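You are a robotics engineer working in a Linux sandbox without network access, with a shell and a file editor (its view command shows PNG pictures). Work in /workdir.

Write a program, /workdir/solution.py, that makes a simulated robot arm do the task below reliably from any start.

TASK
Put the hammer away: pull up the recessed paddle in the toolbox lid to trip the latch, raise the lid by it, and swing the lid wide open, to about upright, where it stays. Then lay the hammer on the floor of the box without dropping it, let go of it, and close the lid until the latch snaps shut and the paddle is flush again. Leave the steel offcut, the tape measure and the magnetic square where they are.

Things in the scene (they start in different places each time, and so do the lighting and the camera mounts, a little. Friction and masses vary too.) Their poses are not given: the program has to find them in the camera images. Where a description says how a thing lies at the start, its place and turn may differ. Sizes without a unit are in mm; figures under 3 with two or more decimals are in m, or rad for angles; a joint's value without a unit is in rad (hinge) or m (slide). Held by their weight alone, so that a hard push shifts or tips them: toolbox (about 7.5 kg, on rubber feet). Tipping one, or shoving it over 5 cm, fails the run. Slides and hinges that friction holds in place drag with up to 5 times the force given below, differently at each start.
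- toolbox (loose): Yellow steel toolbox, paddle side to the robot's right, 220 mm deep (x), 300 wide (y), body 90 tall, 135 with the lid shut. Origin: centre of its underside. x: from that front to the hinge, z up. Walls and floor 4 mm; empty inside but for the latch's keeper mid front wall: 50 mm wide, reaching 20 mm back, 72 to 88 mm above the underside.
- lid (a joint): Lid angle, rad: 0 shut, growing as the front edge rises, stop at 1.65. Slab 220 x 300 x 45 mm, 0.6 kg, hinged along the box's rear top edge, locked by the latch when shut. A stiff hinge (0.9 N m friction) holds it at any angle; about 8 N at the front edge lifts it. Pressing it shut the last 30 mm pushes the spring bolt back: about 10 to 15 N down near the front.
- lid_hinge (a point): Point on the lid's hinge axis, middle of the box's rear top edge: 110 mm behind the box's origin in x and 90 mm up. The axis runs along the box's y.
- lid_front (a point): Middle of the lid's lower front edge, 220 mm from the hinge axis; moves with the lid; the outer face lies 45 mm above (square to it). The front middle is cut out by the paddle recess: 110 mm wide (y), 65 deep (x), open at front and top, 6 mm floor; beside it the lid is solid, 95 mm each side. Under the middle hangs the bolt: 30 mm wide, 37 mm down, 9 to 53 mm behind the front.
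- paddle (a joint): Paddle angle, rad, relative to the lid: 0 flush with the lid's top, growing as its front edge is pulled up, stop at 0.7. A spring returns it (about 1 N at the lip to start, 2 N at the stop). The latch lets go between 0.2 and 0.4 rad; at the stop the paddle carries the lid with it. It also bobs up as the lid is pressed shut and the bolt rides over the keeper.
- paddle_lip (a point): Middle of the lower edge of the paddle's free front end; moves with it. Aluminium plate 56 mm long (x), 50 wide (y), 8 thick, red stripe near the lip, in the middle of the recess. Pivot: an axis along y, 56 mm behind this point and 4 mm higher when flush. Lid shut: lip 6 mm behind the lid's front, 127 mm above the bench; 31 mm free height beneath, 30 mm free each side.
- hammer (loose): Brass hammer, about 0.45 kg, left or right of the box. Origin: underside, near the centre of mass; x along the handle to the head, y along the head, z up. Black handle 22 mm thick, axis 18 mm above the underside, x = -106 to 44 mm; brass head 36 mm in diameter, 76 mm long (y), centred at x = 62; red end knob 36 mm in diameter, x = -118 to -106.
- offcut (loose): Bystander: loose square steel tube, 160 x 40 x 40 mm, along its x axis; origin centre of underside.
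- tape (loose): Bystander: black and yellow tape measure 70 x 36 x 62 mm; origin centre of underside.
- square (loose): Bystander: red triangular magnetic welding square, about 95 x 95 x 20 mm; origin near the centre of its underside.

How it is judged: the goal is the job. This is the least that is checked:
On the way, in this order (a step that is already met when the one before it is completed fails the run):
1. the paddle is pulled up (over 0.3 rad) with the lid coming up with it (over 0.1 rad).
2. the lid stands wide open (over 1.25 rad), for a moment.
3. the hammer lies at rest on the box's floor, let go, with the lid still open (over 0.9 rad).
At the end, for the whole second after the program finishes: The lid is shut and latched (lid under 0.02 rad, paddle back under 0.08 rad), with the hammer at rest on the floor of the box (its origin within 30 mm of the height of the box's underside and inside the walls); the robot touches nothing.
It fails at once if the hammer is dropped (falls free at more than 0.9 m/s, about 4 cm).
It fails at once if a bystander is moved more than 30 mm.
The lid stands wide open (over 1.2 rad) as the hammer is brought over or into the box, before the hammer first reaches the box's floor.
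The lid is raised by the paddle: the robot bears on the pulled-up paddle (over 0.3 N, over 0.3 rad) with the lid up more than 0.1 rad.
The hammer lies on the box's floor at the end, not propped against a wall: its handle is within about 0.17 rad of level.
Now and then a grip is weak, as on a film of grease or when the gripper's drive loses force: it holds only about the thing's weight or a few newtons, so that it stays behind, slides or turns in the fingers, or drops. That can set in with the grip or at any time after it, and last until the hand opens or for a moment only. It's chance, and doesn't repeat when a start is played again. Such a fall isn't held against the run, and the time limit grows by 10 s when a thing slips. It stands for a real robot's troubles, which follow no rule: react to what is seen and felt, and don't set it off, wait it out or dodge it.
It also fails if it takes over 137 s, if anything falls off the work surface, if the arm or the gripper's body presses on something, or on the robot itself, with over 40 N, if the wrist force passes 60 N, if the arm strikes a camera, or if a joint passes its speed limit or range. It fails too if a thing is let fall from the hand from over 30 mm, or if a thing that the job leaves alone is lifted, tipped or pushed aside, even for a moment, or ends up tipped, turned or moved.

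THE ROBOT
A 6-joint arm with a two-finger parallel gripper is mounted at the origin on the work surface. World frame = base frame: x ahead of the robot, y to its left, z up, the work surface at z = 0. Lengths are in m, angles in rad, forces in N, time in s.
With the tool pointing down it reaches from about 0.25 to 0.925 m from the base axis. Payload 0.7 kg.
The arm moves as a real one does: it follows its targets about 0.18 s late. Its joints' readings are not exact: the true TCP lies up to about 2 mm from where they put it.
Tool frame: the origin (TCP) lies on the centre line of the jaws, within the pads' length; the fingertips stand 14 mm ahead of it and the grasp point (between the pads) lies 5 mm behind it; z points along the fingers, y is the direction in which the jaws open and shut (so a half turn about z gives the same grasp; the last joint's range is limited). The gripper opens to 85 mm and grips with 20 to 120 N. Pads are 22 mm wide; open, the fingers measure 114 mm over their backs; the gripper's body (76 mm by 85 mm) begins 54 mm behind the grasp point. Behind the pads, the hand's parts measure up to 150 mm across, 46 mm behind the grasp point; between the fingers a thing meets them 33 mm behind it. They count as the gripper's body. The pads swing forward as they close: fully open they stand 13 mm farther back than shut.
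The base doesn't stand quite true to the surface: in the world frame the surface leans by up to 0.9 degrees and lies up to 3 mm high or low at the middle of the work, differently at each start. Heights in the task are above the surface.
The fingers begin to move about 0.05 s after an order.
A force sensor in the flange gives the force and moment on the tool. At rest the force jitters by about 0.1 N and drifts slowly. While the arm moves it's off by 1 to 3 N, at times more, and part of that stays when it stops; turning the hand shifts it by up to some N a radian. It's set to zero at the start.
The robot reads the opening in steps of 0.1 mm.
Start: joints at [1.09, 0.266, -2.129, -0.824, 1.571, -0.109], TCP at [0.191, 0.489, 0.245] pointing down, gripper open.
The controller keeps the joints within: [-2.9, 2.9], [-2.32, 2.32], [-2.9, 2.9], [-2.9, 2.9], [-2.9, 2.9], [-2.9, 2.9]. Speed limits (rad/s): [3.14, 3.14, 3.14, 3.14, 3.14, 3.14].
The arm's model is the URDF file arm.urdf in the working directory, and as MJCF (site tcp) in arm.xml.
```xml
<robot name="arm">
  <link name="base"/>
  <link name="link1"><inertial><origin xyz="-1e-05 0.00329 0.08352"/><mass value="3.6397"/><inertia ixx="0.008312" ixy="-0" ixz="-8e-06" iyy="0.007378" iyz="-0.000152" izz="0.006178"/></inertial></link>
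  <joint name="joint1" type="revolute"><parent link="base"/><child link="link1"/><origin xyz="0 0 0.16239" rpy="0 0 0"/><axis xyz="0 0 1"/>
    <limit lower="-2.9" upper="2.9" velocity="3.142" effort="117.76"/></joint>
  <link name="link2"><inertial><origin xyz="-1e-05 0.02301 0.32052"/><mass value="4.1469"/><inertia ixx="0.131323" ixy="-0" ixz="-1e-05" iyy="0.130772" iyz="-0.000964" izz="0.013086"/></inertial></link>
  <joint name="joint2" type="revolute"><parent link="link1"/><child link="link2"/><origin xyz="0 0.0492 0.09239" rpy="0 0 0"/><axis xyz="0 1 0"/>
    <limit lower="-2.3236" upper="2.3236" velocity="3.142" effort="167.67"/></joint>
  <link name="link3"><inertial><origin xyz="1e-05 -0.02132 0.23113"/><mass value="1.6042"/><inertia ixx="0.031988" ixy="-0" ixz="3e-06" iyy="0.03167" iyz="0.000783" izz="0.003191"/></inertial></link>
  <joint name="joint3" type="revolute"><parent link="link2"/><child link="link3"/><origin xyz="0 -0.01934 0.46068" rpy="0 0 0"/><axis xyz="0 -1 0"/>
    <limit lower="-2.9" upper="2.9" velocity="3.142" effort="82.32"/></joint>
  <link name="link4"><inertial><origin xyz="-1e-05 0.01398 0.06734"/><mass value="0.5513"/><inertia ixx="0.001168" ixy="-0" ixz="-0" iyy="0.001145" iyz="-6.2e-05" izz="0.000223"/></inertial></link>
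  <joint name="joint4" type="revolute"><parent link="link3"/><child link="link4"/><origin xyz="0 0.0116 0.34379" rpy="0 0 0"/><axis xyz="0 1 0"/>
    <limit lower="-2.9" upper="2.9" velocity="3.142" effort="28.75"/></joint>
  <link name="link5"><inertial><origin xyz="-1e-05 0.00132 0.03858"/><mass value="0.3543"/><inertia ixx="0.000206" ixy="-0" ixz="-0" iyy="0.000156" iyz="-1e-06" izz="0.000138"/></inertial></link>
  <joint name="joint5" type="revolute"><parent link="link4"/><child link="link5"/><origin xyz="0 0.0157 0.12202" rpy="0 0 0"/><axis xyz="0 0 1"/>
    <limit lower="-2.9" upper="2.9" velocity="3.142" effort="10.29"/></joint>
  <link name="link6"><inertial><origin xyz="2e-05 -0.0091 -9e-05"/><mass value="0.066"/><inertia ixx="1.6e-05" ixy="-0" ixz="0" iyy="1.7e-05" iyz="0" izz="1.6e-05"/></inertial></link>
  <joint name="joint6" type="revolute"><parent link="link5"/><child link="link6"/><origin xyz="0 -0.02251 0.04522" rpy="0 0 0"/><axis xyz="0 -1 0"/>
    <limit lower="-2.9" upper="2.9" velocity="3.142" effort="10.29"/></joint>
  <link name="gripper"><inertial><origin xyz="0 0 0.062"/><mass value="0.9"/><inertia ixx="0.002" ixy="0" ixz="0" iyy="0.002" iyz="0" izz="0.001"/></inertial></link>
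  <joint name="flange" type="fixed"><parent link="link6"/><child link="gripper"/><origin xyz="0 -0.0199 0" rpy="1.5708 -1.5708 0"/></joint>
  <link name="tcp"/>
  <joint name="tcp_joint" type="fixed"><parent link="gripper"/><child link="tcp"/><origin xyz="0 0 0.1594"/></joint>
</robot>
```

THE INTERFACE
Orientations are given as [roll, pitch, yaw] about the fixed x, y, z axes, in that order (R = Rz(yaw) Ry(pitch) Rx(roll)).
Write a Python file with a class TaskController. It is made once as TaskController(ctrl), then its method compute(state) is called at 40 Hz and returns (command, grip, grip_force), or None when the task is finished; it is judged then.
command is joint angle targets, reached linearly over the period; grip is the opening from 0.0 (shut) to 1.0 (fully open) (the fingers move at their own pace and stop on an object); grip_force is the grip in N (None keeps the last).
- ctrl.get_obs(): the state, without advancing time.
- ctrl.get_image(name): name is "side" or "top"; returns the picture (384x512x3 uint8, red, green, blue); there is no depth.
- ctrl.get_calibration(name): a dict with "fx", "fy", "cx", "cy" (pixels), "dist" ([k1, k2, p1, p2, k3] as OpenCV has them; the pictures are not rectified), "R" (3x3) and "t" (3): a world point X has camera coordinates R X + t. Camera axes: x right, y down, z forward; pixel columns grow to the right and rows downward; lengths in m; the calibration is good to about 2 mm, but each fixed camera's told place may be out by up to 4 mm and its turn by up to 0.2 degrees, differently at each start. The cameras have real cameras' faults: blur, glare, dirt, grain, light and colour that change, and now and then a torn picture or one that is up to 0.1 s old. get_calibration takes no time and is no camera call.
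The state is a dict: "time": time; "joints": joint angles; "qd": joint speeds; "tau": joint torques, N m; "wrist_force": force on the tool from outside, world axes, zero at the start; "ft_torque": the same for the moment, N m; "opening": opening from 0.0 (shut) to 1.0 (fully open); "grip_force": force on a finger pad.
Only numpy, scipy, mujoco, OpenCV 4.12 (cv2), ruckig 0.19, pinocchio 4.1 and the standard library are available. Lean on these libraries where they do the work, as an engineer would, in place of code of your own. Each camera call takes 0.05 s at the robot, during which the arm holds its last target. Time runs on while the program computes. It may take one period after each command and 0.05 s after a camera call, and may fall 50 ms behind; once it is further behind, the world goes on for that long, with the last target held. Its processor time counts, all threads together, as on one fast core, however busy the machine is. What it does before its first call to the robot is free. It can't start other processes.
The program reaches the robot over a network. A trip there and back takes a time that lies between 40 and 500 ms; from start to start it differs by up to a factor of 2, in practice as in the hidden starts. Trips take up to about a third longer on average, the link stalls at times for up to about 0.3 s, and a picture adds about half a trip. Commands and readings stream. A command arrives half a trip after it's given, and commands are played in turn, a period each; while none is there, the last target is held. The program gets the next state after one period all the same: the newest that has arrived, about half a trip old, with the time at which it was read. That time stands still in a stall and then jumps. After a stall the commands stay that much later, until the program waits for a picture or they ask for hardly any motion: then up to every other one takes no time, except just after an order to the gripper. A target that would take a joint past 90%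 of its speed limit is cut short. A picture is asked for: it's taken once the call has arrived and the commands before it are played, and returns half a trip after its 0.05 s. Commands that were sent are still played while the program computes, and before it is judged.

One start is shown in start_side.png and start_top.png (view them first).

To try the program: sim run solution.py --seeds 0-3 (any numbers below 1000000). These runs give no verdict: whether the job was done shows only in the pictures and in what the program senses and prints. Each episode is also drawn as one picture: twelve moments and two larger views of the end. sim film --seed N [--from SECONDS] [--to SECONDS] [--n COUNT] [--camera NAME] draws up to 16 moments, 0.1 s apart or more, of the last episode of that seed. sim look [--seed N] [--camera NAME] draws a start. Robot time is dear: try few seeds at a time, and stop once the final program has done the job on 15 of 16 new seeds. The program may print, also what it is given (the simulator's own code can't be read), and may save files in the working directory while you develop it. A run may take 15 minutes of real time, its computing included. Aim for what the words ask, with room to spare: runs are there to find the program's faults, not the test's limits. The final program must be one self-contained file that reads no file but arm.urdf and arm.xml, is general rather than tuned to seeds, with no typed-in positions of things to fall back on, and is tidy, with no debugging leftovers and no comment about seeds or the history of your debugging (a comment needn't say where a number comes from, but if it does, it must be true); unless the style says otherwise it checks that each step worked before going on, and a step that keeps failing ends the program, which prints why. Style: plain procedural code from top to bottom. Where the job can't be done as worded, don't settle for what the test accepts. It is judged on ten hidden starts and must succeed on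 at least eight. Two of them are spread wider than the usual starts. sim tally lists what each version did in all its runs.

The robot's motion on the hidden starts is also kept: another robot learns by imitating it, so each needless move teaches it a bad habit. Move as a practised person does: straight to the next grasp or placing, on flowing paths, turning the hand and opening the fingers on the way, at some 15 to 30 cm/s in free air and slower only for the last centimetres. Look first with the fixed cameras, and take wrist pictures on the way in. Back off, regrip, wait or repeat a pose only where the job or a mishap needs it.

View /workdir/start_side.png

View /workdir/start_top.png

```bash
cd /workdir; ls -la; cat arm.xml; sim --help; nproc; python -V
```

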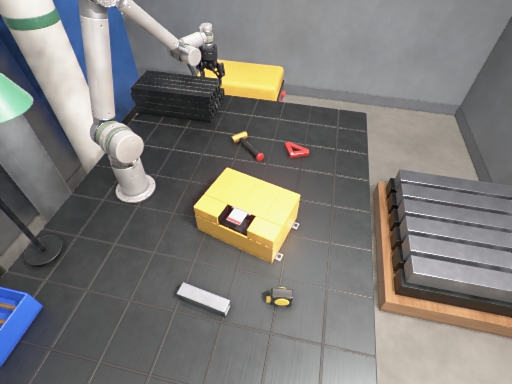

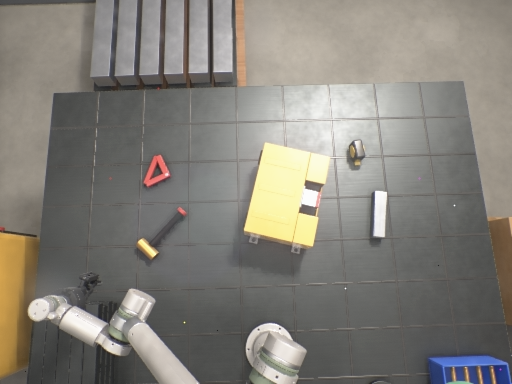

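```text
total 456
drwxr-xr-x  3 agent agent   4096 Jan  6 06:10 .
drwxr-xr-x 23 root  root    4096 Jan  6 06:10 ..
-rw-r--r--  1 agent agent   3029 Jan  1  1970 arm.urdf
-rw-r--r--  1 agent agent   2070 Jan  1  1970 arm.xml
drwxr-xr-x  2 agent agent   4096 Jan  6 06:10 pics
-rw-r--r--  1 agent agent 227668 Jan  1  1970 start_side.png
-rw-r--r--  1 agent agent 214074 Jan  1  1970 start_top.png
<mujoco model="arm">
  <compiler angle="radian" eulerseq="XYZ"/>
  <worldbody>
    <body name="link1" pos="0 0 0.16239" euler="0 0 0">
      <joint name="joint1" axis="0 0 1" range="-2.9 2.9" armature="2.61"/>
      <inertial pos="-1e-05 0.00329 0.08352" mass="3.6397" fullinertia="0.008312 0.007378 0.006178 -0 -8e-06 -0.000152"/>
      <body name="link2" pos="0 0.0492 0.09239" euler="0 0 0">
        <joint name="joint2" axis="0 1 0" range="-2.3236 2.3236" armature="4.22"/>
        <inertial pos="-1e-05 0.02301 0.32052" mass="4.1469" fullinertia="0.131323 0.130772 0.013086 -0 -1e-05 -0.000964"/>
        <body name="link3" pos="0 -0.01934 0.46068" euler="0 0 0">
          <joint name="joint3" axis="0 -1 0" range="-2.9 2.9" armature="0.944"/>
          <inertial pos="1e-05 -0.02132 0.23113" mass="1.6042" fullinertia="0.031988 0.03167 0.003191 -0 3e-06 0.000783"/>
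          <body name="link4" pos="0 0.0116 0.34379" euler="0 0 0">
            <joint name="joint4" axis="0 1 0" range="-2.9 2.9" armature="0.153"/>
            <inertial pos="-1e-05 0.01398 0.06734" mass="0.5513" fullinertia="0.001168 0.001145 0.000223 -0 -0 -6.2e-05"/>
            <body name="link5" pos="0 0.0157 0.12202" euler="0 0 0">
              <joint name="joint5" axis="0 0 1" range="-2.9 2.9" armature="0.0351"/>
              <inertial pos="-1e-05 0.00132 0.03858" mass="0.3543" fullinertia="0.000206 0.000156 0.000138 -0 -0 -1e-06"/>
              <body name="link6" pos="0 -0.02251 0.04522" euler="0 0 0">
                <joint name="joint6" axis="0 -1 0" range="-2.9 2.9" armature="0.0277"/>
                <inertial pos="2e-05 -0.0091 -9e-05" mass="0.066" fullinertia="1.6e-05 1.7e-05 1.6e-05 -0 0 0"/>
                <body name="gripper" pos="0 -0.0199 0" euler="1.5708 -1.5708 0">
                  <inertial pos="0 0 0.062" mass="0.9" diaginertia="0.002 0.002 0.001"/>
                  <site name="tcp" pos="0 0 0.1594"/>
                </body>
              </body>
            </body>
          </body>
        </body>
      </body>
    </body>
  </worldbody>
</mujoco>usage: sim [-h] {run,look,film,tally} ...

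positional arguments:
  {run,look,film,tally}

options:
  -h, --help            show this help message and exit
4
Python 3.13.15
```

```bash
cd /workdir; for c in run look film tally; do sim $c --help; done; ls pics; python -c "
import cv2
for n in ['side','top']:
    im=cv2.imread(f'start_{n}.png'); cv2.imwrite(f'/tmp/{n}.png',cv2.resize(im,None,fx=3,fy=3,interpolation=cv2.INTER_CUBIC))
"; pip list 2>/dev/null
```

View /tmp/side.png

View /tmp/top.png

```text
usage: sim run [-h] [--seeds SEEDS] [--film] program

positional arguments:
  program

options:
  -h, --help     show this help message and exit
  --seeds SEEDS
  --film
usage: sim look [-h] [--seed SEED] [--camera CAMERA]

options:
  -h, --help       show this help message and exit
  --seed SEED
  --camera CAMERA
usage: sim film [-h] [--seed SEED] [--from START] [--to STOP] [--n N]
                [--camera CAMERA]

options:
  -h, --help       show this help message and exit
  --seed SEED
  --from START
  --to STOP
  --n N
  --camera CAMERA
usage: sim tally [-h] [program]

positional arguments:
  program

options:
  -h, --help  show this help message and exit
```

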